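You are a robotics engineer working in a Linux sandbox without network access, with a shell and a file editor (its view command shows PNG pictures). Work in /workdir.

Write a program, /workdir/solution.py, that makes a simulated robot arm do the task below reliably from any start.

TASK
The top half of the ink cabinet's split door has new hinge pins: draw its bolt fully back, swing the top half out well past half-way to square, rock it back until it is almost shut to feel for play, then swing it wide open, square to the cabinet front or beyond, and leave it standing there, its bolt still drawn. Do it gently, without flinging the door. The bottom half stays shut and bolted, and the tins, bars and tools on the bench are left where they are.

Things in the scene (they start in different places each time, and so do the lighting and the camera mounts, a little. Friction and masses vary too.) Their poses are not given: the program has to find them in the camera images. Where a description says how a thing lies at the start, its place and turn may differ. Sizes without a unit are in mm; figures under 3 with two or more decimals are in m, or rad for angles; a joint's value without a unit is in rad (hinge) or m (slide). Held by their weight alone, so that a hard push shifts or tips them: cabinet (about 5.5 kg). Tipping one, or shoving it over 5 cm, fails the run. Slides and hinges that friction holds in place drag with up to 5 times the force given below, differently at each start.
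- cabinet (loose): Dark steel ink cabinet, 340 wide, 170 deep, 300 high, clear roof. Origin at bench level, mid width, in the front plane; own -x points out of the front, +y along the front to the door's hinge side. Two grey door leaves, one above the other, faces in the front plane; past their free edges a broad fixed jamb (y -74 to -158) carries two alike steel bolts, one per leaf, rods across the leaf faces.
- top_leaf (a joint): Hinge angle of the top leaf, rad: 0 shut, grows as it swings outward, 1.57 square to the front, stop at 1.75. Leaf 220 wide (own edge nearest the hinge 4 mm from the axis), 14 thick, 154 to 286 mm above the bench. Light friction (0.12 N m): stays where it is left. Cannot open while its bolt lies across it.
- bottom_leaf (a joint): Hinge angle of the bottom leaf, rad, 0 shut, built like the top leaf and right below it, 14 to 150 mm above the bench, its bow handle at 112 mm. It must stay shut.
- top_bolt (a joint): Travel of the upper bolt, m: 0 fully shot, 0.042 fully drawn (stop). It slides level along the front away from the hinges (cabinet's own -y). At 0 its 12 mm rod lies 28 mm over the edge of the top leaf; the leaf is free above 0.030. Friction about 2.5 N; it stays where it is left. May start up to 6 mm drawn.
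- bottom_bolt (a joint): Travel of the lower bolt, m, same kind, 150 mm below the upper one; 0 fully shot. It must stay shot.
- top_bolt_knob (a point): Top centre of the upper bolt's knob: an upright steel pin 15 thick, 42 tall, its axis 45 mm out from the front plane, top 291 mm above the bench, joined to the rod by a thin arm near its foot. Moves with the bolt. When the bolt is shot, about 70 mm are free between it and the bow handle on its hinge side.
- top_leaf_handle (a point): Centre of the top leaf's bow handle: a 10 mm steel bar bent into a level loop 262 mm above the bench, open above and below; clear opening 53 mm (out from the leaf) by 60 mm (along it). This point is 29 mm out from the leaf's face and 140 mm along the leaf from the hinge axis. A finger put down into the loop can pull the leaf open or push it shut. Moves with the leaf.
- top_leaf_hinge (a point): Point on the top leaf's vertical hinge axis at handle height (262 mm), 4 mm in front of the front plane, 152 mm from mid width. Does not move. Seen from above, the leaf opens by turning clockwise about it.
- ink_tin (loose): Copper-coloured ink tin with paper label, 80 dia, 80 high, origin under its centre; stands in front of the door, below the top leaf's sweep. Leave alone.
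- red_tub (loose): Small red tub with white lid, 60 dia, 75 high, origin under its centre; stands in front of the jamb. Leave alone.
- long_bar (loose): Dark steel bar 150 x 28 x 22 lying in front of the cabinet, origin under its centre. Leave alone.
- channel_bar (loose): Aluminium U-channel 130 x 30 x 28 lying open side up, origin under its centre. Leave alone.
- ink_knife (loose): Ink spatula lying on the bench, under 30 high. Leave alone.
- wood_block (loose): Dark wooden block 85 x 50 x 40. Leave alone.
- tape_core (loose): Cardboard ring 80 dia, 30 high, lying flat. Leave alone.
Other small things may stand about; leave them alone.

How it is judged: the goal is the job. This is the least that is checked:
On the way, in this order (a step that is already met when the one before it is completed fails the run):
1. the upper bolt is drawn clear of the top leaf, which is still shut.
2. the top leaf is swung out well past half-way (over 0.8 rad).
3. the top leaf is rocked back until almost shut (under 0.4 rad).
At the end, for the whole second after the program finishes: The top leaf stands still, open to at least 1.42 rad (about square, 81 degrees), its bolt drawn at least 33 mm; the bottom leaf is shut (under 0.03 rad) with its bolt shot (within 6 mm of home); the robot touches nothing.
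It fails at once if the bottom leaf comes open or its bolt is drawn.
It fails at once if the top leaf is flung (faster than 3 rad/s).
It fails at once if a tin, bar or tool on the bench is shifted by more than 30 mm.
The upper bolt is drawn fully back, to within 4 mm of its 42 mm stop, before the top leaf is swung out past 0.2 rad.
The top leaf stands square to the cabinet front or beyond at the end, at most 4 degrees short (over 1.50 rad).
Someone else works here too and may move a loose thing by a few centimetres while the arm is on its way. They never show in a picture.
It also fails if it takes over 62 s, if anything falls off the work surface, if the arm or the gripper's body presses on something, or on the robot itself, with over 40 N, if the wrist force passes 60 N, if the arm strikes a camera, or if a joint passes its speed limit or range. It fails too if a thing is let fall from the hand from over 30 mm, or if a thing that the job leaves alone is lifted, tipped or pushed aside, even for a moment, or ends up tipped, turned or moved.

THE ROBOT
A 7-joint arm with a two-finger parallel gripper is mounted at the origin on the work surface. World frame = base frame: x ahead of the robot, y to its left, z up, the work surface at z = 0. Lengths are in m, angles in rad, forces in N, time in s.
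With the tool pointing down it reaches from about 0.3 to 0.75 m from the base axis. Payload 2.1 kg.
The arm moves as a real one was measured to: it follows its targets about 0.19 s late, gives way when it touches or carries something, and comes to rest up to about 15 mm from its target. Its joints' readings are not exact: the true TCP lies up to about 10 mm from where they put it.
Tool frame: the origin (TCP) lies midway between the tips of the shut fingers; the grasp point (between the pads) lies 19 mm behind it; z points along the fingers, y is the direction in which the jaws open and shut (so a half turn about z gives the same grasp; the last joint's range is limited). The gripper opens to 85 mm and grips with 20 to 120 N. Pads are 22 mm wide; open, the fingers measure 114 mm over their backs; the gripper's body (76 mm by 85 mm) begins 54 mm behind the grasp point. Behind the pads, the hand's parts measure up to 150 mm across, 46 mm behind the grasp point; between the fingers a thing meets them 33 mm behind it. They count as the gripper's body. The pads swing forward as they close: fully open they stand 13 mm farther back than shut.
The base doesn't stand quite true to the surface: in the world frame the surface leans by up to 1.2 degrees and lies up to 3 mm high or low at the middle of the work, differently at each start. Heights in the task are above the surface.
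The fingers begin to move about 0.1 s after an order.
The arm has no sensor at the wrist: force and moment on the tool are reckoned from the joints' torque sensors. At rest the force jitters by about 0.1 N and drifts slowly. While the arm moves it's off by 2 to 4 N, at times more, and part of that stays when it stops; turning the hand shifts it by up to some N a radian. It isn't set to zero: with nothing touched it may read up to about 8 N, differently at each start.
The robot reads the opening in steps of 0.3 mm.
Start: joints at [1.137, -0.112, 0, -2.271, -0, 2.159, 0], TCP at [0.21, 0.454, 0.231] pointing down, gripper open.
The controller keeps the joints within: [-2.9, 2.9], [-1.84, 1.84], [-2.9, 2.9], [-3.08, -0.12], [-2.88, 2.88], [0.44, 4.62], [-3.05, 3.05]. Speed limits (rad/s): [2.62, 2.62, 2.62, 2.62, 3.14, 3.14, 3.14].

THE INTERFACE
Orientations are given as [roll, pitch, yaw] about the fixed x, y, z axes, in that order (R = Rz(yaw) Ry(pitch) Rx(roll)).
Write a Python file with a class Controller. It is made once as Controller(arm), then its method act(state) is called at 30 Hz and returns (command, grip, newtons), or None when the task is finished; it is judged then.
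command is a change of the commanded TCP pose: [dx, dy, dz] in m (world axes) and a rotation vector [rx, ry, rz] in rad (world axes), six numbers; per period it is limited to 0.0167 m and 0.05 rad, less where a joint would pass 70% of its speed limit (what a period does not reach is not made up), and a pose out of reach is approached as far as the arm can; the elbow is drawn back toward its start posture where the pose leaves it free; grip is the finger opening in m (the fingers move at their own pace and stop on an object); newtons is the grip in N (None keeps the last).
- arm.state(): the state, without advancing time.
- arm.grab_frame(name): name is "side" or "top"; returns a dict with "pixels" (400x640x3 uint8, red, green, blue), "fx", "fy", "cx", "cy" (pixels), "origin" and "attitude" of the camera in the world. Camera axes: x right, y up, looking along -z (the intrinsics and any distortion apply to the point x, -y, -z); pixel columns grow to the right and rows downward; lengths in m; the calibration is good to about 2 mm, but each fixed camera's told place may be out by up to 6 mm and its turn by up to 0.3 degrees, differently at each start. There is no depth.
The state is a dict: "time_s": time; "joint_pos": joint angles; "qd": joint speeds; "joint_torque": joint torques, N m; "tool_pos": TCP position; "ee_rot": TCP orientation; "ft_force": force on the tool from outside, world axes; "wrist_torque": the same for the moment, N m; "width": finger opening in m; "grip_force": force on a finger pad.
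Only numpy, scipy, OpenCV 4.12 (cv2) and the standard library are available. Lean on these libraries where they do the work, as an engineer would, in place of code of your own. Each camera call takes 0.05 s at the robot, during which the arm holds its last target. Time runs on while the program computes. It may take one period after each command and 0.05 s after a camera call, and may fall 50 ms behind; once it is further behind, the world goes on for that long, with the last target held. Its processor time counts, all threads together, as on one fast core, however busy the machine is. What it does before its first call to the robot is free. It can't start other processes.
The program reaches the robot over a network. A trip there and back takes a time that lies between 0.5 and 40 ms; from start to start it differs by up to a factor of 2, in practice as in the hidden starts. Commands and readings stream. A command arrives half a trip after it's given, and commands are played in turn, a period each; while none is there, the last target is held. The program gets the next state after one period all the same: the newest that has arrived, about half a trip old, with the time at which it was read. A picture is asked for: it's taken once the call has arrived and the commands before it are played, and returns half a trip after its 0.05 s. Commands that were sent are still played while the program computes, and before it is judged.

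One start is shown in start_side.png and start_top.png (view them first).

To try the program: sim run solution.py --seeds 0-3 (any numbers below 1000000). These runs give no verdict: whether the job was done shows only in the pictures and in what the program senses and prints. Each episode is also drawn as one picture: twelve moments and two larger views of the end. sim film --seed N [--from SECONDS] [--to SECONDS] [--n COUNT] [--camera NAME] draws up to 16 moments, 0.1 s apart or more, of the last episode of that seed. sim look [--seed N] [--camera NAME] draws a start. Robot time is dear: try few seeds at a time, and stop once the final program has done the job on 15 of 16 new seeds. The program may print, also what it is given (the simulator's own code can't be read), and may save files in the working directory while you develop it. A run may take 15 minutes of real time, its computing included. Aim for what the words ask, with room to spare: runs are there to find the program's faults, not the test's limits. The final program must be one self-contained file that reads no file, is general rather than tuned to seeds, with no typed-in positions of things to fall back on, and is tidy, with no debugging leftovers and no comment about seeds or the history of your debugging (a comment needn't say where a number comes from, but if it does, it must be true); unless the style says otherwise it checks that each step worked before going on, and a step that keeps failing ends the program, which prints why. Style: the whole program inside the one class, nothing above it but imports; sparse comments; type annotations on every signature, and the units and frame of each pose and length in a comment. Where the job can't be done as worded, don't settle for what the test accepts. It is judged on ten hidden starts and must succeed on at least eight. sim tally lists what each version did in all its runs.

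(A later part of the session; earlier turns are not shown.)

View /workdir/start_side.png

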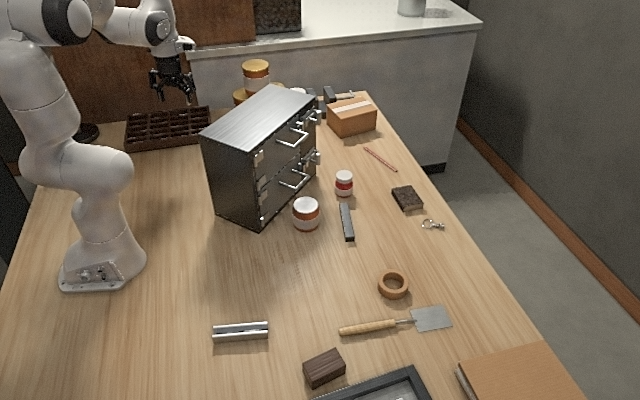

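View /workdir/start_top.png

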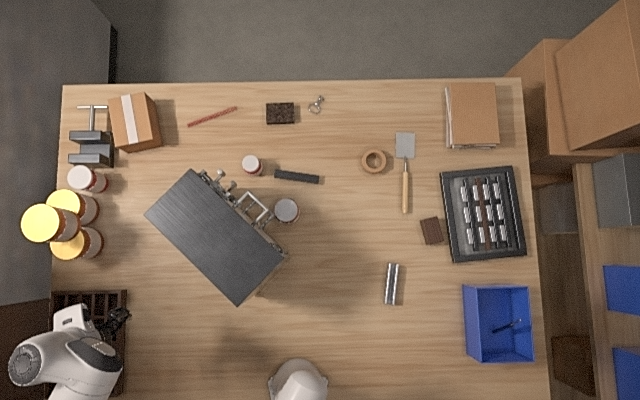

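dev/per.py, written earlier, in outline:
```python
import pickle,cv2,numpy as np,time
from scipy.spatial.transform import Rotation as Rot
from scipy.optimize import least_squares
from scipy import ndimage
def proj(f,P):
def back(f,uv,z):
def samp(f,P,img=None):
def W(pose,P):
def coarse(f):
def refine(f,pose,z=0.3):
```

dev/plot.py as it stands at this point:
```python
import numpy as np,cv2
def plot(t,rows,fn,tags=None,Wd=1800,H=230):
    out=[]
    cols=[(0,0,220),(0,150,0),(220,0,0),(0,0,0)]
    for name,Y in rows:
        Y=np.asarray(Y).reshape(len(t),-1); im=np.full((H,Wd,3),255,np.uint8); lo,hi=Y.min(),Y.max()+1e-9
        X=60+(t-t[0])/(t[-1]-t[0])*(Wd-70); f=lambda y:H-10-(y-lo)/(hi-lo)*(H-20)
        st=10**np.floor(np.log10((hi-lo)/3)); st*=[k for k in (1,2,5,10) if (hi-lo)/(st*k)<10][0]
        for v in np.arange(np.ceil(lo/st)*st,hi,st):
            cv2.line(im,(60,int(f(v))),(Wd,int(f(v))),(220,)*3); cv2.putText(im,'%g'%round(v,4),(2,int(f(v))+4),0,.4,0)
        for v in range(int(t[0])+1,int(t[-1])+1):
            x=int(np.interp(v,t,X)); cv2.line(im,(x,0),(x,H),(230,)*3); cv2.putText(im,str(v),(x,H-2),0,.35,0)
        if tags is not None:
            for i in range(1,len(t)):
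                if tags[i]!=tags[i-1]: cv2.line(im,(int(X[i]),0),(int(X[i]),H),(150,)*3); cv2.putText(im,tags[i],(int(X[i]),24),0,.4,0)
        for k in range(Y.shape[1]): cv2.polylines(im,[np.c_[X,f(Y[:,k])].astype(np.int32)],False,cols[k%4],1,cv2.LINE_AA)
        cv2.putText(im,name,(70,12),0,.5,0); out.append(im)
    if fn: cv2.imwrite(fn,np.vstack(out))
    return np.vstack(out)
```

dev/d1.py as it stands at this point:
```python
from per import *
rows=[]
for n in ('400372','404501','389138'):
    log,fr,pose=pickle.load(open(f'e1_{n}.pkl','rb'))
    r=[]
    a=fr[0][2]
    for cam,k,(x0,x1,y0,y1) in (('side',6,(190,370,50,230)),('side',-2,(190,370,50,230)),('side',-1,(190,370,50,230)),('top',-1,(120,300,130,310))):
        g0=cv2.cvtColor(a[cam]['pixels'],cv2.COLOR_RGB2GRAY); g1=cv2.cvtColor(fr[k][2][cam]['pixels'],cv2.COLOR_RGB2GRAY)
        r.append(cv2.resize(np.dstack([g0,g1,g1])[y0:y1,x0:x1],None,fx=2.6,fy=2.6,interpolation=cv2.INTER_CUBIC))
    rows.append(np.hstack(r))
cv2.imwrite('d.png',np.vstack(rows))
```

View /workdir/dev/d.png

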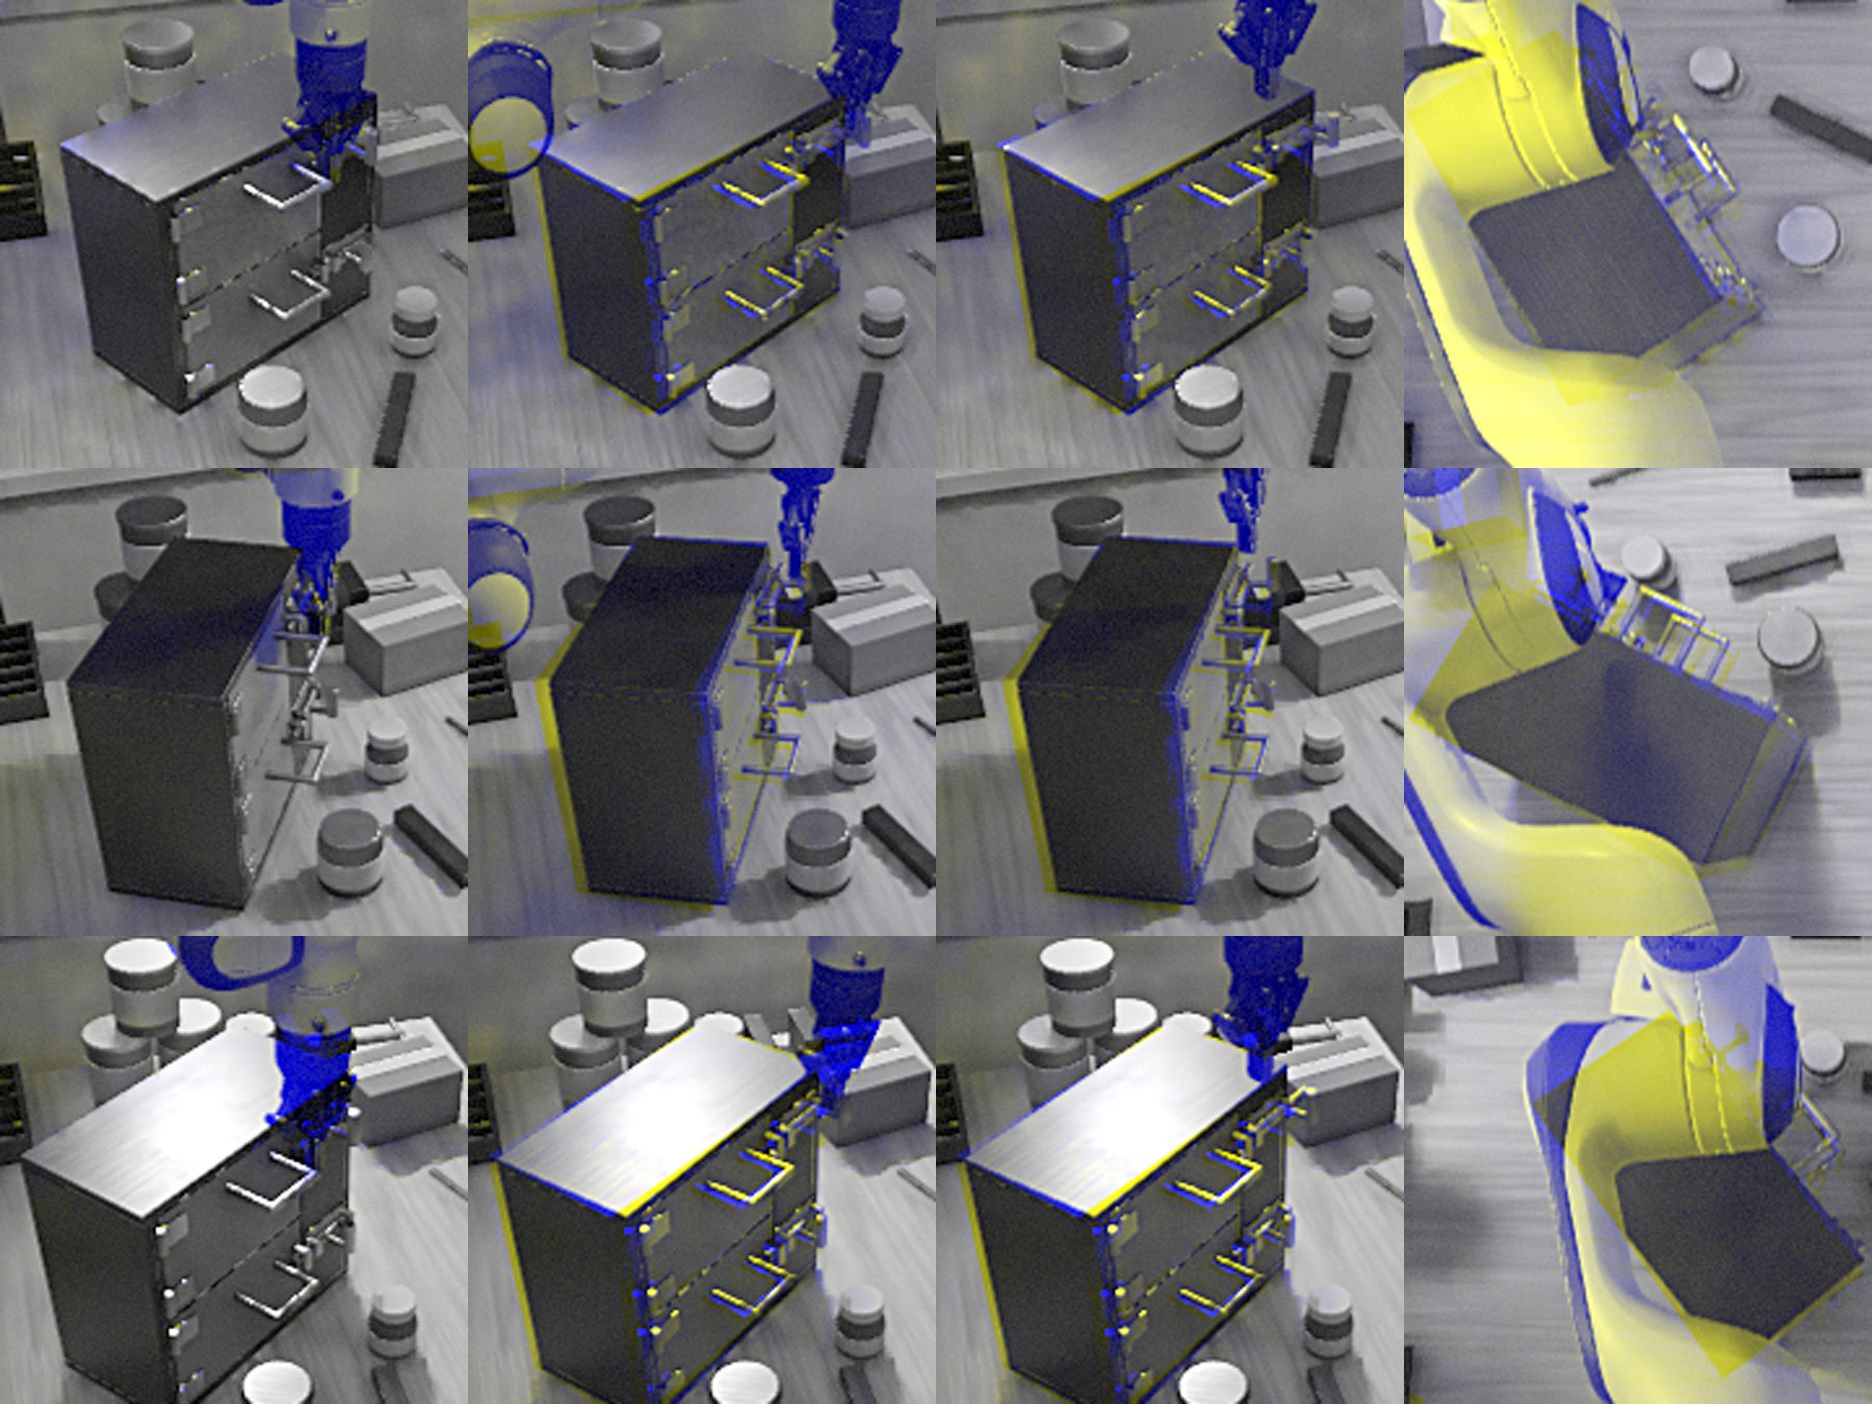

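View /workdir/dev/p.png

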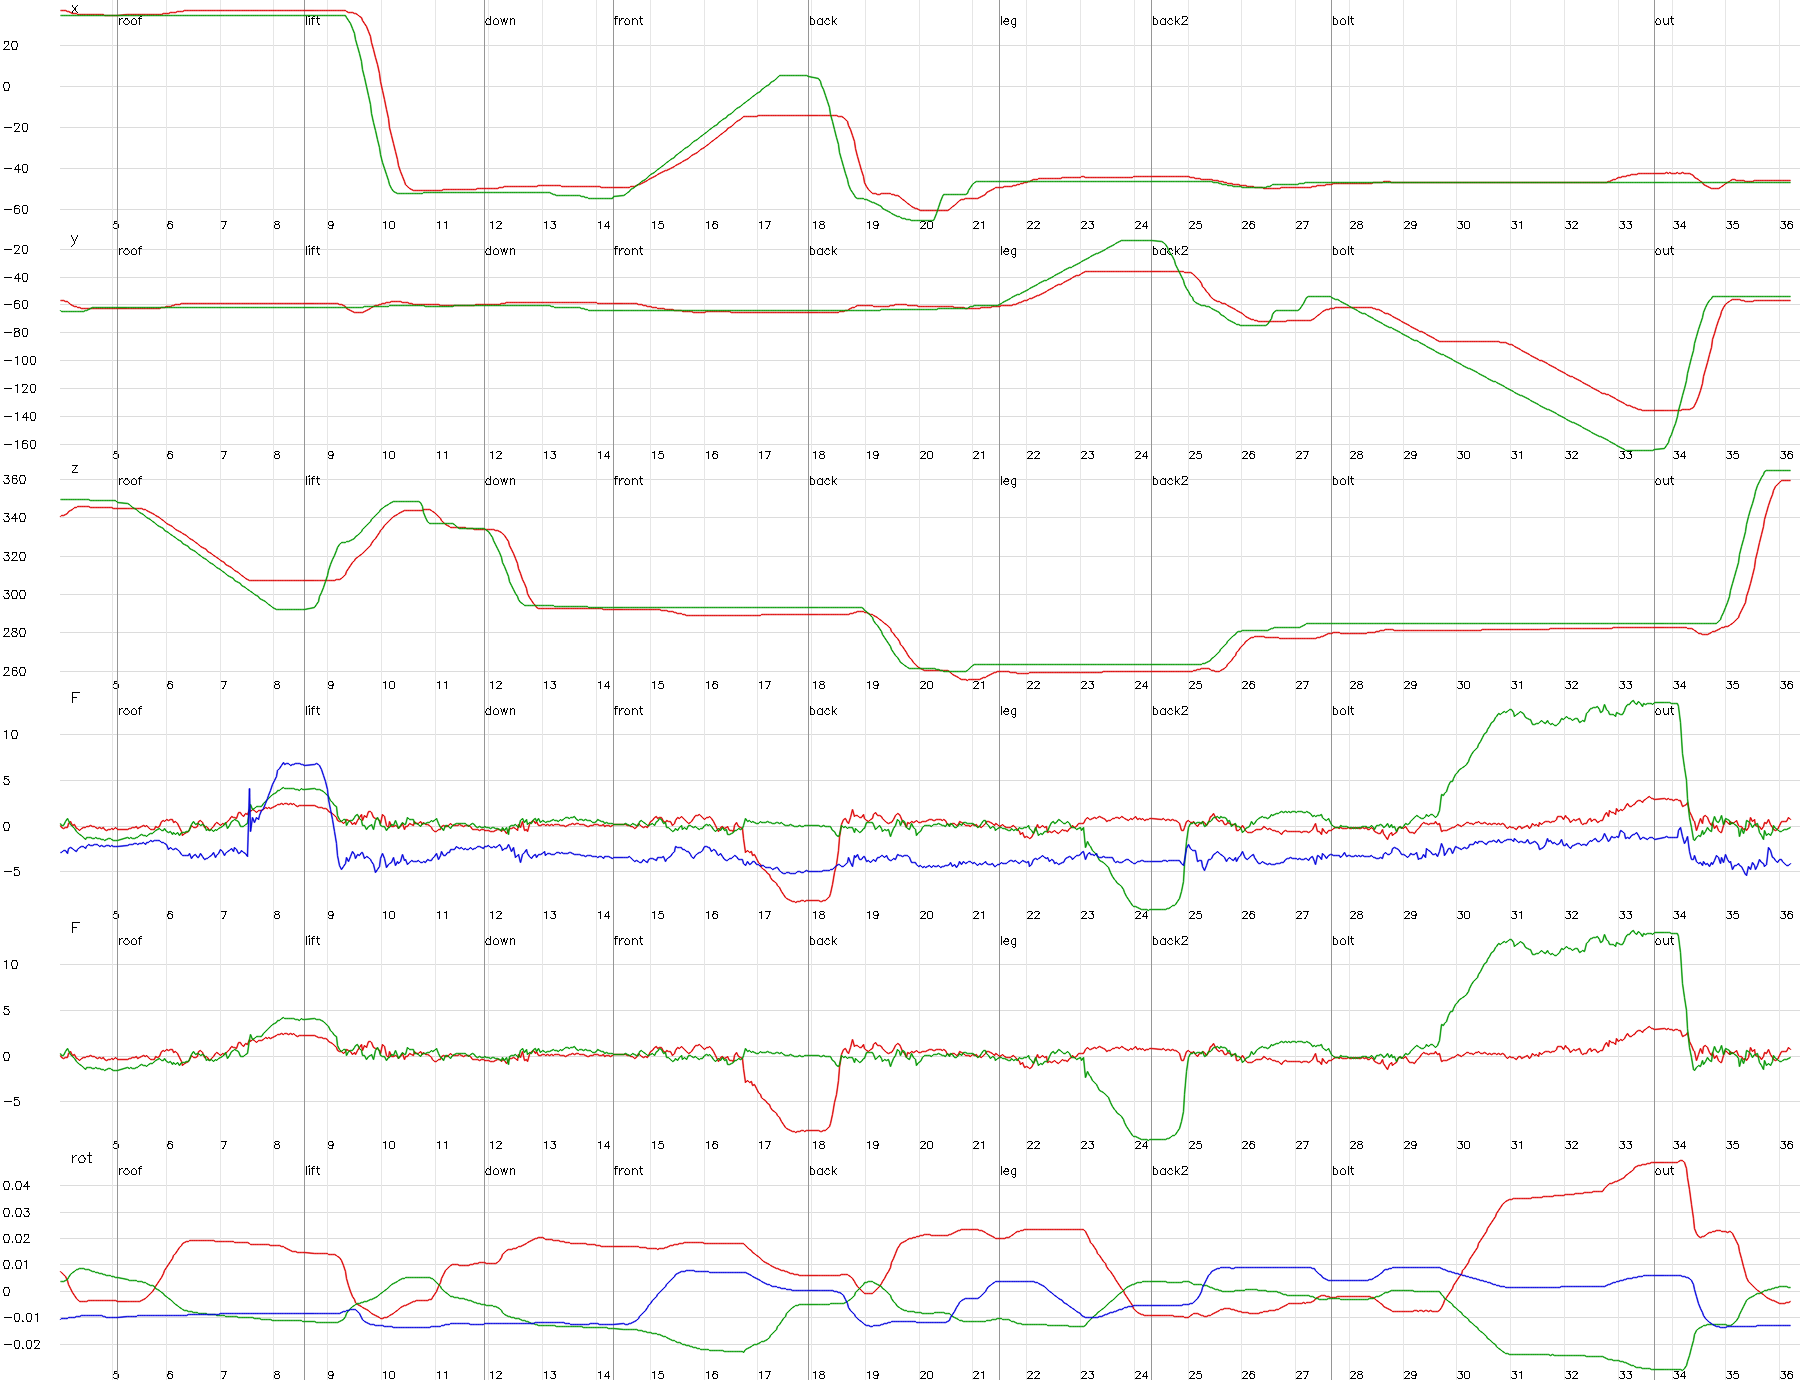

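```bash
cd /workdir; cat > solution.py <<'E'
from collections import deque
from collections.abc import Callable, Generator
from typing import Any

import cv2
import numpy as np
from scipy.ndimage import gaussian_filter1d
from scipy.optimize import least_squares
from scipy.spatial.transform import Rotation


class Controller:
    """Draws the ink cabinet's upper bolt, then swings its top leaf out, back and wide open.

    Units: m, rad, N, s. The cabinet frame has its origin at bench level, mid width, in the front
    plane; -x points out of the front, +y to the hinges, +z up. A cabinet pose is (x, y, yaw) of
    that frame in the world. The tool points down throughout, its jaws parallel to the leaf.
    """

    class StepFailed(Exception):
        """A step's check showed that it did not work."""

    Command = tuple[np.ndarray, float, float]
    Motion = Generator[Command, None, Any]
    Frame = dict[str, Any]

    DT = 1 / 30  # s
    LAG = 7  # periods from a command to the reading that shows it
    ATTEMPTS = 3
    DEADLINE = 60.0  # s

    # The cabinet: m, cabinet frame, leaves shut.
    DEPTH, WIDTH, HEIGHT = 0.170, 0.340, 0.300
    HINGE = np.array([-0.004, 0.152, 0.0])
    LOOP = np.array([-0.029, 0.012, 0.262])  # centre of the top handle
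    LOOP_DEPTH, LOOP_WIDTH, BAR = 0.053, 0.060, 0.010
    LEAF_TOP, LEAF_THICKNESS, LEAF_WIDTH = 0.286, 0.014, 0.220
    LOWER = np.array([0.0, 0.0, -0.150])  # from an upper fitting to its lower twin
    KNOB = np.array([-0.045, -0.103, 0.291])  # top of the knob, bolt shot
    KNOB_THICKNESS, STROKE = 0.015, 0.042

    # The shut fingertips: m, from the TCP along the tool's x and y.
    TIP_HALF_WIDTH, TIP_HALF_THICKNESS = 0.011, 0.009

    # TCP heights: m, cabinet frame.
    TRAVEL_Z, CLEAR_Z, PINCH_Z, HOOK_Z = 0.350, 0.315, 0.268, 0.247

    # Leaf angles, rad: out, rocked back, wide open.
    OUT, BACK, WIDE = 1.15, 0.15, 1.66

    GRIP = 70.0  # N
    BEAR_DOWN = 20.0  # N on the knob; unloaded, the cabinet slides about as easily as a stiff bolt

    def __init__(self, arm: Any) -> None:
        self.arm = arm
        self.script = self.job()
        self.state: dict[str, Any] = {}
        self.forces: deque[np.ndarray] = deque(maxlen=3)  # N, world
        self.positions: deque[np.ndarray] = deque(maxlen=6)  # TCP readings, m, world
        self.targets: deque[np.ndarray] = deque(maxlen=self.LAG)  # m, world
        self.target = np.zeros(3)  # where the TCP should be, m, world
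        self.yaw = 0.0  # how the tool should be turned, rad, world
        self.trim = np.zeros(3)  # added to the target against sag and friction, m, world
        self.sent_position = np.zeros(3)  # commanded so far, m, world
        self.sent_rotation = Rotation.identity()
        self.opening = 0.0  # m
        self.lookout = np.zeros(3)  # TCP place that leaves the cabinet in view, m, world
        self.pose = np.zeros(3)  # cabinet pose as the top camera sees it
        self.offset = np.zeros(3)  # felt place minus seen place, m, world
        self.side_view: Controller.Frame = {}  # taken when the pose was found
        self.bolt = 0.0  # travel, m
        self.leaf = 0.0  # angle, rad

    def act(self, state: dict[str, Any]) -> Command | None:
        self.state = state
        self.forces.append(np.array(state["ft_force"]))
        self.positions.append(np.array(state["tool_pos"]))
        if state["time_s"] > self.DEADLINE:
            print("Stopped: out of time.")
            return None
        return next(self.script, None)

    # ---- The job ----

    def job(self) -> Motion:
        self.target = self.positions[-1].copy()
        self.sent_position = self.target.copy()
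        self.sent_rotation = Rotation.from_euler("xyz", self.state["ee_rot"])
        self.yaw = float(self.state["ee_rot"][2])
        self.lookout = np.append(self.target[:2], self.TRAVEL_Z + 0.02)
        try:
            self.survey()
            yield from self.move(self.lookout, speed=0.3)
            yield from self.attempt("drawing the bolt", self.draw_bolt)
            yield from self.attempt("working the leaf", self.work_leaf)
        except self.StepFailed as failure:
            print(f"Stopped: {failure}.")
        else:
            print(f"Done: bolt drawn {self.bolt * 1000:.0f} mm, leaf at {self.leaf:.2f} rad.")

    def attempt(self, name: str, step: Callable[[], Motion]) -> Motion:
        """Runs a step; if it fails, stands back, looks afresh and tries again."""
        for _ in range(self.ATTEMPTS):
            try:
                return (yield from step())
            except self.StepFailed as failure:
                print(f"At {self.state['time_s']:.1f} s, {name}: {failure}.")
            yield from self.stand_back()
            self.survey()
        raise self.StepFailed(f"{name} failed {self.ATTEMPTS} times")

    def draw_bolt(self) -> Motion:
        yield from self.feel_cabinet()
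        knob = self.KNOB - [0, self.bolt, 0]  # m, cabinet frame
        yield from self.go(knob[0], knob[1], self.CLEAR_Z, opening=0.050, settle=True)
        self.check_unmoved()
        yield from self.go(knob[0], knob[1], self.PINCH_Z, speed=0.07, guard=8.0, settle=True)
        unloaded = self.force()
        self.opening = 0.0
        for _ in range(20):
            yield from self.press(unloaded, np.zeros(3))
        if abs(self.state["width"] - self.KNOB_THICKNESS) > 0.004:
            raise self.StepFailed("the fingers did not close on the knob")
        felt_stop = yield from self.pull_to_stop(unloaded)
        yield from self.let_go_of_knob(unloaded)
        if not felt_stop:
            raise self.StepFailed("the bolt's stop was not felt where it should be")

    def feel_cabinet(self) -> Motion:
        """Touches roof, front and handle to take out the camera's and the joints' errors."""
        x, y, z = np.eye(3)
        spot = 0.055, -0.010  # on the roof, m, cabinet frame
        yield from self.move(self.place([*spot, self.TRAVEL_Z]), self.tool_yaw(), speed=0.3)
        yield from self.go(*spot, self.HEIGHT + 0.030)
        self.check_unmoved()
        yield from self.touch(-z, self.HEIGHT)
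        yield from self.go(*spot, self.CLEAR_Z + 0.005)
        yield from self.go(-0.045, spot[1], self.CLEAR_Z + 0.005)
        self.check_unmoved()
        yield from self.go(-0.042, spot[1], self.HEIGHT - 0.016, speed=0.07, guard=8.0)
        yield from self.touch(x, -self.TIP_HALF_WIDTH)
        leg = self.LOOP[1] - self.LOOP_WIDTH / 2 - self.BAR  # y of the handle's face toward the knob
        gap = (leg + self.KNOB[1] + self.KNOB_THICKNESS / 2) / 2
        yield from self.go(self.KNOB[0], gap, self.HEIGHT + 0.003)
        yield from self.go(self.KNOB[0], gap, self.LOOP[2] - 0.010, speed=0.07, guard=8.0)
        yield from self.touch(y, leg - self.TIP_HALF_THICKNESS)
        yield from self.go(self.KNOB[0], gap + 0.005, self.LOOP[2] - 0.010)
        yield from self.go(self.KNOB[0], gap + 0.005, self.CLEAR_Z)

    def pull_to_stop(self, unloaded: np.ndarray) -> Motion:
        """Slides the held knob until it stalls; returns whether it did so at the stroke's end."""
        for share in np.linspace(0, 1, 24):
            yield from self.press(unloaded, np.array([0, 0, self.BEAR_DOWN * min(1, 2 * share)]))
        along = self.turn([0, 1, 0])
        start = self.KNOB[1] - self.local_tcp()[1]
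        drag: list[float] = []  # N
        for _ in range(round(7.0 / self.DT)):
            self.bolt = self.KNOB[1] - self.local_tcp()[1]
            pull = (self.force() - unloaded) @ along
            near_stop = self.bolt > self.STROKE - 0.006
            if self.bolt > start + 0.003 and not near_stop:
                drag.append(pull)
            firm = np.median(drag) + 3.0 if drag else 15.0
            if near_stop and pull > firm and self.speed(-along) < 0.004:
                return True
            if self.bolt > self.STROKE + 0.008 or pull > 21.0:
                break
            slide = 0.015 if self.bolt > self.STROKE - 0.012 else 0.030
            yield from self.press(unloaded, np.array([0, 0, self.BEAR_DOWN]), slide)
        return False

    def let_go_of_knob(self, unloaded: np.ndarray) -> Motion:
        """Unloads the arm, but leans toward the stop so that the bolt is not pushed back."""
        for share in np.linspace(1, -1.5, 40):
            yield from self.press(unloaded, np.array([0, 2.5, self.BEAR_DOWN * max(0, share)]))
        self.opening = 0.050
        for _ in range(12):
            yield self.command()
        self.rebase()
        yield from self.go(*self.local_tcp()[:2], self.CLEAR_Z + 0.005, opening=0.050)

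    def work_leaf(self) -> Motion:
        self.check_unmoved()
        loop = self.on_leaf(self.LOOP, self.leaf)
        if self.leaf > 0.05 or self.local_tcp()[2] > self.TRAVEL_Z:
            above = self.place([*loop[:2], self.TRAVEL_Z])
            yield from self.move(above, self.tool_yaw() - self.leaf, speed=0.3)
        yield from self.go(*loop[:2], self.CLEAR_Z, settle=True)
        self.check_unmoved()
        yield from self.go(*loop[:2], self.HOOK_Z, speed=0.06, guard=7.0)
        for angle in (self.OUT, self.BACK, self.WIDE):
            yield from self.swing(angle)
        yield from self.stand_back()
        self.survey()
        if self.leaf < np.pi / 2:
            raise self.StepFailed(f"the leaf stands at only {self.leaf:.2f} rad")

    def swing(self, goal: float) -> Motion:
        """Leads the leaf to the goal angle by the fingertips in its handle, then centres them."""
        start = self.leaf
        pulling = goal > start
        bearing = self.LOOP.copy()  # TCP against the outer bar or the face, m, shut leaf
        bearing[0] = self.TIP_HALF_WIDTH - self.LOOP_DEPTH if pulling else -self.TIP_HALF_WIDTH
        bearing[2] = self.HOOK_Z
        yield from self.go(*self.on_leaf(bearing, start), speed=0.04)

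        def arc(share: float) -> tuple[np.ndarray, float]:
            angle = start + share * (goal - start)
            return self.place(self.on_leaf(bearing, angle)), self.tool_yaw() - angle

        yield from self.follow(arc, 0.8 + abs(goal - start) / 0.45, guard=11.0)
        yield from self.settle()
        ahead, behind = bearing - self.HINGE, self.local_tcp() - self.HINGE
        self.leaf = float(np.angle(complex(*ahead[:2]) / complex(*behind[:2])))
        if abs(self.leaf - goal) > 0.08:
            raise self.StepFailed(f"the leaf reached {self.leaf:.2f} rad instead of {goal:.2f}")
        yield from self.go(*self.on_leaf([*self.LOOP[:2], self.HOOK_Z], self.leaf), speed=0.04)

    def stand_back(self) -> Motion:
        """Lets go, rises straight up and clears the top camera's view."""
        if self.state["width"] > 0.005:
            self.opening = 0.050
        yield from self.move(self.target, duration=0.3)
        yield from self.move(np.append(self.target[:2], self.lookout[2]), speed=0.15)
        self.opening = 0.0
        start, end = complex(*self.target[:2]), complex(*self.lookout[:2])
        yaw, turn = self.yaw, np.angle(end / start)

        def around_base(share: float) -> tuple[np.ndarray, float]:
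            point = start * (end / start) ** share
            return np.array([point.real, point.imag, self.lookout[2]]), yaw + share * turn

        yield from self.follow(around_base, 0.6 + abs(turn) / 0.8)
        yield from self.move(self.target, duration=0.3)

    # ---- Motion ----

    def command(self) -> Command:
        step = self.target + self.trim - self.sent_position
        step *= min(1.0, 0.0165 / (np.linalg.norm(step) + 1e-12))
        wanted = Rotation.from_euler("xyz", [np.pi, 0, self.yaw])
        spin = (wanted * self.sent_rotation.inv()).as_rotvec()
        spin *= min(1.0, 0.049 / (np.linalg.norm(spin) + 1e-12))
        self.sent_position = self.sent_position + step
        self.sent_rotation = Rotation.from_rotvec(spin) * self.sent_rotation
        self.targets.append(self.target.copy())
        return np.concatenate([step, spin]), self.opening, self.GRIP

    def track(self) -> Command:
        """Commands the target and integrates the error, except along the way, where it is lag."""
        if self.targets:
            error = self.targets[0] - self.positions[-1]
            way = self.target - self.targets[0]
            length = np.linalg.norm(way)
            if length > 1e-4:
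                error -= way * (error @ way) / length**2
            if length < 0.025:
                self.trim = np.clip(self.trim + 2.0 * self.DT * error, -0.02, 0.02)
        return self.command()

    def follow(self, path: Callable[[float], tuple[np.ndarray, float]], duration: float,
               guard: float = np.inf) -> Motion:
        """Eases along path(0..1) = (TCP in m, yaw in rad, world); fails on a force over guard."""
        unloaded = self.force()
        for phase in np.linspace(0, 1, round(duration / self.DT) + 1)[1:]:
            self.target, self.yaw = path(phase**2 * (3 - 2 * phase))
            yield self.track()
            if np.linalg.norm(self.force() - unloaded) > guard:
                self.target = self.positions[-1].copy()
                raise self.StepFailed("the fingers met unexpected resistance")

    def move(self, goal: np.ndarray, yaw: float | None = None, speed: float = 0.15,
             guard: float = np.inf, duration: float = 0.0) -> Motion:
        """Straight to goal (m, world) and yaw (rad, world)."""
        start, start_yaw = self.target.copy(), self.yaw
        turn = 0.0 if yaw is None else yaw - start_yaw
        duration = duration or 0.3 + max(np.linalg.norm(goal - start) / speed, abs(turn) / 0.9)
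        yield from self.follow(lambda s: (start + s * (goal - start), start_yaw + s * turn),
                               duration, guard)

    def go(self, x: float, y: float, z: float, speed: float = 0.15, guard: float = np.inf,
           opening: float | None = None, settle: bool = False) -> Motion:
        """Straight to a point (m, cabinet frame), the fingers at opening (m) if given."""
        if opening is not None:
            self.opening = opening
        yield from self.move(self.place([x, y, z]), speed=speed, guard=guard)
        if settle:
            yield from self.settle()

    def settle(self) -> Motion:
        for period in range(30):
            if period >= self.LAG and np.linalg.norm(self.target - self.positions[-1]) < 0.002:
                return
            yield self.track()

    def rebase(self) -> None:
        """Makes the TCP's present place the target without changing what is commanded."""
        self.target = self.positions[-1].copy()
        self.trim = self.sent_position - self.target
        self.targets.clear()

    def touch(self, direction: np.ndarray, expected: float) -> Motion:
        """Creeps along a cabinet axis to a surface, where the TCP's coordinate is expected (m)."""
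        axis = np.abs(direction)
        way = self.turn(direction)
        for _ in range(self.LAG):
            self.target = self.target + way * 0.025 * self.DT
            yield self.track()
        unloaded = self.force()
        while (self.local_tcp() - axis * expected) @ direction < 0.025:
            push = (unloaded - self.force()) @ way
            if push > 7.0 or (push > 3.5 and self.speed(way) < 0.006):
                error = self.local_tcp() @ axis - expected
                if abs(error) > 0.025:
                    break
                self.offset += self.turn(axis * error)
                yield from self.move(self.positions[-1] - 0.010 * way, duration=0.3)
                return
            self.target = self.target + way * 0.025 * self.DT
            yield self.track()
        raise self.StepFailed("the cabinet was not felt where it was seen")

    def press(self, unloaded: np.ndarray, wanted: np.ndarray, slide: float = 0.0) -> Motion:
        """One period of force control toward wanted (N on the tool, cabinet frame).

        With slide (m/s), the cabinet's y axis is moved along -y instead.
        """
        felt = self.turn(self.force() - unloaded, inverse=True)
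        velocity = np.clip((felt - wanted) * [0.004, 0.005, 0.0025], -0.05, 0.05)
        if slide:
            velocity[1] = -slide
        self.target = self.target + self.turn(velocity) * self.DT
        yield self.command()

    def force(self) -> np.ndarray:
        """Smoothed force on the tool, N, world."""
        return np.mean(self.forces, axis=0)

    def speed(self, way: np.ndarray) -> float:
        """TCP speed, m/s, along a unit vector in the world."""
        return float((self.positions[-1] - self.positions[0]) @ way / ((len(self.positions) - 1) * self.DT))

    # ---- Geometry ----

    @staticmethod
    def to_world(pose: np.ndarray, points: Any) -> np.ndarray:
        """Points (m, cabinet frame) in the world, for a cabinet pose."""
        return np.asarray(points) @ Rotation.from_euler("z", pose[2]).as_matrix().T + [*pose[:2], 0]

    def turn(self, vector: Any, inverse: bool = False) -> np.ndarray:
        """A vector turned from the cabinet's axes to the world's, or back."""
        return Rotation.from_euler("z", self.pose[2]).apply(vector, inverse=inverse)

    def place(self, point: Any) -> np.ndarray:
        """The TCP reading (m, world) that belongs to a point (m, cabinet frame)."""
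        return self.to_world(self.pose, point) + self.offset

    def local_tcp(self) -> np.ndarray:
        """The TCP, m, cabinet frame."""
        return self.turn(self.positions[-1] - self.place([0, 0, 0]), inverse=True)

    def on_leaf(self, points: Any, angle: float) -> np.ndarray:
        """Where points of the shut leaf lie when it is open by angle; m, cabinet frame."""
        return self.to_world(np.array([*self.HINGE[:2], -angle]), np.asarray(points) - self.HINGE)

    def tool_yaw(self) -> float:
        """Yaw (rad, world) for the shut leaf that keeps the last joint mid-range over the swing."""
        ideal = np.arctan2(self.pose[1], self.pose[0]) + self.WIDE / 2 + 0.2
        return float(ideal + (self.pose[2] - ideal + np.pi / 2) % np.pi - np.pi / 2)

    # ---- Vision ----

    def survey(self) -> None:
        """Finds the cabinet, its leaf and its bolt. The arm must be out of the top view."""
        top = self.arm.grab_frame("top")
        self.side_view = self.arm.grab_frame("side")
        pose = self.find_roof(top)
        turned = np.array([*self.to_world(pose, [self.DEPTH, 0, 0])[:2], pose[2] + np.pi])
        pose = max(pose, turned, key=lambda p: self.front_score(top, p))
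        self.pose = self.fit_roof(top, pose)
        self.leaf = self.find_leaf(top)
        self.bolt = self.find_bolt(top)

    def check_unmoved(self) -> None:
        """Compares low parts of the cabinet, which the hand leaves in view, with the survey."""
        now = self.arm.grab_frame("side")
        marks = [self.LOOP + self.LOWER, self.HINGE + [0, 0, 0.04], [self.DEPTH, self.WIDTH / 2, 0.01]]
        matches = []
        for u, v in self.project(now, self.to_world(self.pose, marks)):
            before = cv2.getRectSubPix(self.side_view["pixels"], (31, 31), (round(u), round(v)))
            after = cv2.getRectSubPix(now["pixels"], (61, 61), (round(u), round(v)))
            fit = cv2.matchTemplate(after, before, cv2.TM_CCOEFF_NORMED)
            matches.append(fit[14:17, 14:17].max() > max(0.7, fit.max() - 0.01))
        if sum(matches) < 2:
            raise self.StepFailed("the cabinet has moved")

    @staticmethod
    def project(frame: Frame, points: np.ndarray) -> np.ndarray:
        """Pixel column and row of points (m, world)."""
        seen = (points - frame["origin"]) @ Rotation.from_euler("xyz", frame["attitude"]).as_matrix()
        return seen[..., :2] / seen[..., 2:] * [-frame["fx"], frame["fy"]] + [frame["cx"], frame["cy"]]

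    def colours(self, frame: Frame, points: np.ndarray) -> np.ndarray:
        """The picture sampled at a 2-D grid of points (m, world)."""
        pixels = self.project(frame, points).astype(np.float32)
        return cv2.remap(frame["pixels"], pixels, None, cv2.INTER_LINEAR).astype(np.float32)

    @staticmethod
    def greyness(colours: np.ndarray) -> np.ndarray:
        """1 for steel, 0 for wood."""
        warmth = (colours[..., 0] - colours[..., 2]) / (colours.sum(axis=-1) + 1)
        return np.clip((0.12 - warmth) / 0.08, 0, 1)

    def find_roof(self, top: Frame) -> np.ndarray:
        """Rough pose, up to a half turn, of the plain grey rectangle at roof height."""
        cell = 0.005  # m
        xs, ys = np.arange(0.1, 0.95, cell), np.arange(-0.65, 0.65, cell)  # m, world: the arm's reach
        grid = np.stack([*np.meshgrid(xs, ys), np.full((len(ys), len(xs)), self.HEIGHT)], axis=-1)
        plan = cv2.GaussianBlur(self.colours(top, grid), (0, 0), 0.7)
        roughness = cv2.morphologyEx(plan.mean(axis=-1), cv2.MORPH_GRADIENT, np.ones((3, 3)))
        roof = self.greyness(plan) * (roughness < 16) * (plan.sum(axis=-1) > 0)
        a, b = np.meshgrid(*[np.arange(-45, 46) * cell] * 2)
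        found = []
        for yaw in np.arange(0, np.pi, np.pi / 45):
            outside = np.maximum(abs(a * np.cos(yaw) + b * np.sin(yaw)) - self.DEPTH / 2,
                                 abs(b * np.cos(yaw) - a * np.sin(yaw)) - self.WIDTH / 2)
            inside, rim = outside < -cell, (outside > 0) & (outside < 0.02)
            kernel = inside / inside.sum() - rim / rim.sum()
            _, score, _, (i, j) = cv2.minMaxLoc(cv2.filter2D(roof.astype(np.float32), -1, kernel))
            found.append((score, xs[i], ys[j], yaw))
        score, *centre = max(found)
        if score < 0.5:
            raise self.StepFailed("the cabinet is not in the top view")
        return np.array([*self.to_world(np.array(centre), [-self.DEPTH / 2, 0, 0])[:2], centre[2]])

    def fit_roof(self, top: Frame, pose: np.ndarray) -> np.ndarray:
        """Refines a cabinet pose on the roof's four edges."""
        half = self.WIDTH / 2
        corners = np.array([[0, -half], [self.DEPTH, -half], [self.DEPTH, half], [0, half], [0, -half]])
        rim = np.concatenate([np.linspace(a, b, 30)[2:-2] for a, b in zip(corners, corners[1:])])
        rim = np.column_stack([rim, np.full(len(rim), self.HEIGHT)])
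        normals = np.repeat([[0, -1, 0], [1, 0, 0], [0, 1, 0], [-1, 0, 0]], 26, axis=0)
        for reach in (0.014, 0.008):
            steps = np.arange(-reach - 0.004, reach, 0.0005)
            rays = self.to_world(pose, rim[:, None] + steps[:, None] * normals[:, None])
            profiles = gaussian_filter1d(self.colours(top, rays), 2, axis=1)
            slopes = np.linalg.norm(np.gradient(profiles, axis=1), axis=2)
            left_roof = np.linalg.norm(profiles - profiles[:, :6].mean(axis=1, keepdims=True), axis=2) > 22
            beyond = np.arange(len(steps)) - left_roof.argmax(axis=1)[:, None]
            edges = rays[np.arange(len(rim)), (slopes * (abs(beyond - 1) <= 4)).argmax(axis=1)]
            outward = self.to_world(np.array([0, 0, pose[2]]), normals)
            # An edge with its own wall in view behind it is faint.
            wall_seen = ((top["origin"] - edges) * outward).sum(axis=1) > 0
            weights = left_roof.any(axis=1) * np.where(wall_seen, 0.5, 1.0)
            pose = least_squares(lambda p: weights * ((edges - self.to_world(p, rim)) * outward).sum(axis=1),
                                 pose, loss="soft_l1", f_scale=0.001).x
        return pose

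    def handle_bars(self) -> np.ndarray:
        """End points of the top handle's three bars, m, cabinet frame, leaf shut."""
        out, side = 2 * self.LOOP[0], (self.LOOP_WIDTH + self.BAR) / 2
        bends = [[x, self.LOOP[1] + y, self.LOOP[2]] for x, y in
                 ((-0.008, -side), (out, -side), (out, side), (-0.008, side))]
        return np.array(list(zip(bends, bends[1:])))

    def bar_score(self, top: Frame, pose: np.ndarray, bars: np.ndarray, width: float) -> float:
        """How much level bars (end points and width in m, cabinet frame) stand out on both sides."""
        points = np.linspace(bars[:, 0], bars[:, 1], 12)
        across = np.cross(bars[:, 1] - bars[:, 0], [0, 0, 1])
        across *= (width / 2 + 0.004) / np.linalg.norm(across, axis=1, keepdims=True)
        left, middle, right = (self.colours(top, self.to_world(pose, points + k * across)) for k in (-1, 0, 1))
        agreement = ((middle - left) * (middle - right)).sum(axis=-1)
        return float(np.sqrt(np.clip(agreement, 0, 60**2)).mean())

    def front_score(self, top: Frame, pose: np.ndarray) -> float:
        """High if the lower handle, which never moves, and the upper one are where pose puts them."""
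        bars = self.handle_bars()
        return sum(max(self.bar_score(top, pose, bars + level + [dx, dy, 0], self.BAR)
                       for dx in (-0.004, 0, 0.004) for dy in (-0.004, 0, 0.004))
                   for level in (np.zeros(3), self.LOWER))

    def find_leaf(self, top: Frame) -> float:
        """The top leaf's angle, rad, from its handle."""
        angles = np.arange(0, 1.8, 0.01)
        bars = self.handle_bars()
        scores = [self.bar_score(top, self.pose, self.on_leaf(bars, a), self.BAR) for a in angles]
        return float(angles[gaussian_filter1d(scores, 1).argmax()])

    def find_bolt(self, top: Frame) -> float:
        """The upper bolt's travel, m, from its knob."""
        travels = np.arange(-0.003, self.STROKE + 0.004, 0.001)
        knob = self.KNOB + np.array([[[-0.005, 0, 0], [0.005, 0, 0]], [[0, -0.005, 0], [0, 0.005, 0]]])
        scores = [self.bar_score(top, self.pose, knob - [0, t, 0], self.KNOB_THICKNESS) for t in travels]
        return float(travels[gaussian_filter1d(scores, 2).argmax()])
E
cd dev; cat > tv.py <<'E'
import sys,pickle,time,numpy as np; sys.path.insert(0,'..')
from solution import Controller
class A:
    def __init__(s,d): s.d=d
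    def grab_frame(s,n): return s.d[n]
if __name__=='__main__':
  P=pickle.load(open('poses.pkl','rb'))
  for i in range(12):
    d=pickle.load(open(f's{i}.pkl','rb')); c=Controller(A(d)); t=time.process_time(); c.survey(); t=time.process_time()-t
    p=c.pose; tu=np.array([*c.to_world(p,[.17,0,0])[:2],p[2]+np.pi])
    print(i,((p-P[i])*1e3).round(1),c.leaf,round(c.bolt*1e3),round(c.front_score(d['top'],p)),round(c.front_score(d['top'],tu)),round(c.tool_yaw(),2),round(t,2))
  for n in ('400372','404501','389138'):
    log,fr,pose=pickle.load(open(f'e1_{n}.pkl','rb')); a=A(fr[0][2]); c=Controller(a); c.survey(); o=[]
    for f in fr:
        a.d=f[2]
        try: c.check_unmoved(); o.append('ok')
        except c.StepFailed: o.append('MOVED')
    print(o)
E
python3 tv.py
```

```text
0 [ 0.1  0.2 -2.3] 0.0 5 84 13 2.11 0.15
1 [-0.2 -1.  -5.6] 0.0 -3 78 11 2.62 0.15
2 [-1.2 -0.9 -3.7] 0.0 3 69 10 2.22 0.15
3 [-0.2  0.6  3.1] 0.02 -3 70 11 2.67 0.14
4 [-1.5 -0.7 -1.1] 0.02 1 76 8 1.84 0.14
5 [ 0.1 -0.1 -3.5] 0.0 -3 106 12 2.37 0.15
6 [-0.   0.3 -1.3] 0.0 2 90 11 2.77 0.15
7 [1.1 0.5 3.8] 0.02 1 80 17 1.94 0.14
8 [-0.  -0.1  0.5] 0.0 5 91 9 2.76 0.14
9 [0.9 0.3 3.6] 0.0 8 64 18 2.03 0.14
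10 [ 0.1  0.1 -0.1] 0.0 -3 71 8 2.21 0.14
11 [-0.8 -1.  -5.3] 0.0 -3 81 13 2.44 0.14
['ok', 'ok', 'ok', 'ok', 'ok', 'ok', 'ok', 'MOVED', 'MOVED']
['ok', 'ok', 'ok', 'ok', 'ok', 'ok', 'ok', 'MOVED', 'MOVED']
['ok', 'ok', 'ok', 'ok', 'ok', 'ok', 'ok', 'MOVED', 'MOVED']
```

```bash
cd /workdir/dev; cat > tail.txt <<'E'

import pickle
_Base=Controller
class _Arm:
    def __init__(s,arm,c): s.a=arm; s.c=c
    def grab_frame(s,n):
        f=s.a.grab_frame(n); s.c.frames.append((s.c.state['time_s'],n,f)); return f
class Controller(_Base):
    def __init__(s,arm):
        s.frames=[]; s.log=[]; super().__init__(_Arm(arm,s))
    def act(s,st):
        r=super().act(st); g=s.script; names=[]
        while g is not None and hasattr(g,'gi_code'): names.append(g.gi_code.co_name); g=g.gi_yieldfrom
        names=[n for n in names if n not in ('follow','move','press','go')]
        s.log.append(dict(st,cmd=s.sent_position.copy(),target=s.target.copy(),yaw=s.yaw,tag=names[-1][:7] if names else '',pose=s.pose.copy(),offset=s.offset.copy(),leaf=s.leaf,bolt=s.bolt))
        if r is None:
            k=int(s.frames[0][2]['origin'][0]*1e6); print('id',k,'offset',(s.turn(s.offset,True)*1e3).round(1))
            pickle.dump((s.log,s.frames),open('/workdir/dev/r_%d.pkl'%k,'wb'))
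        return r
E
cat > p2.py <<'E'
from per import *; from plot import plot; import sys
log,fr=pickle.load(open(f'r_{sys.argv[1]}.pkl','rb'))
g=lambda k:np.array([l[k] for l in log]); t=g('time_s'); a,b=(float(x) for x in sys.argv[2:4]) if len(sys.argv)>2 else (2,99); m=(t>a)&(t<b)
k=np.where(m)[0][-1] if b<99 else len(t)*2//3
pose=log[k]['pose']; Rc=Rot.from_euler('z',pose[2]).as_matrix(); o=W(pose,[0,0,0])+log[k]['offset']
L=lambda k:np.clip((g(k)-o)@Rc*1e3,[-200,-200,0],[80,250,400]); p,c,r=L('tool_pos'),L('cmd'),L('target'); F=(g('ft_force')-log[0]['ft_force'])@Rc
e=Rot.from_euler('xyz',g('ee_rot')); er=(e*Rot.from_euler('xyz',np.c_[t*0+np.pi,t*0,g('yaw')]).inv()).as_rotvec()@Rc
plot(t[m],[(n,np.c_[p[m,i],c[m,i],r[m,i]]) for i,n in enumerate('xyz')]+[('F',F[m]),('width',g('width')[m]*1e3),('rot',np.clip(er[m],-.08,.08))],sys.argv[4] if len(sys.argv)>4 else 'p.png',g('tag')[m])
E
cd ..; cat solution.py dev/tail.txt > dev/logged.py; sim run dev/logged.py --seeds 1-2
```

```text
seed 1: ran (61.38 s, 0.35 s of it while the program computed)
  peaks (forces smoothed over 0.04 s; joint_speed as a share of its limit): {'wrist_N': 26.39, 'joint_speed': 0.53}
  printed:
    At 32.2 s, working the leaf: the leaf reached 0.93 rad instead of 1.15.
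    At 46.0 s, working the leaf: the leaf reached 0.95 rad instead of 1.15.
    At 59.9 s, working the leaf: the leaf reached 0.95 rad instead of 1.15.
    Stopped: out of time.
    id 404501 offset [-13.9   0.1   5.2]
seed 2: ran (59.59 s, 0.46 s of it while the program computed)
  peaks (forces smoothed over 0.04 s; joint_speed as a share of its limit): {'wrist_N': 26.5, 'joint_speed': 0.51}
  printed:
    At 27.2 s, working the leaf: the fingers met unexpected resistance.
    Done: bolt drawn 45 mm, leaf at 1.62 rad.
    id 389138 offset [-2.8 -0.7  6.4]
seed 1 drawn, picture: /workdir/pics/film_17_1.png
seed 2 drawn, picture: /workdir/pics/film_17_2.png
2 run
```

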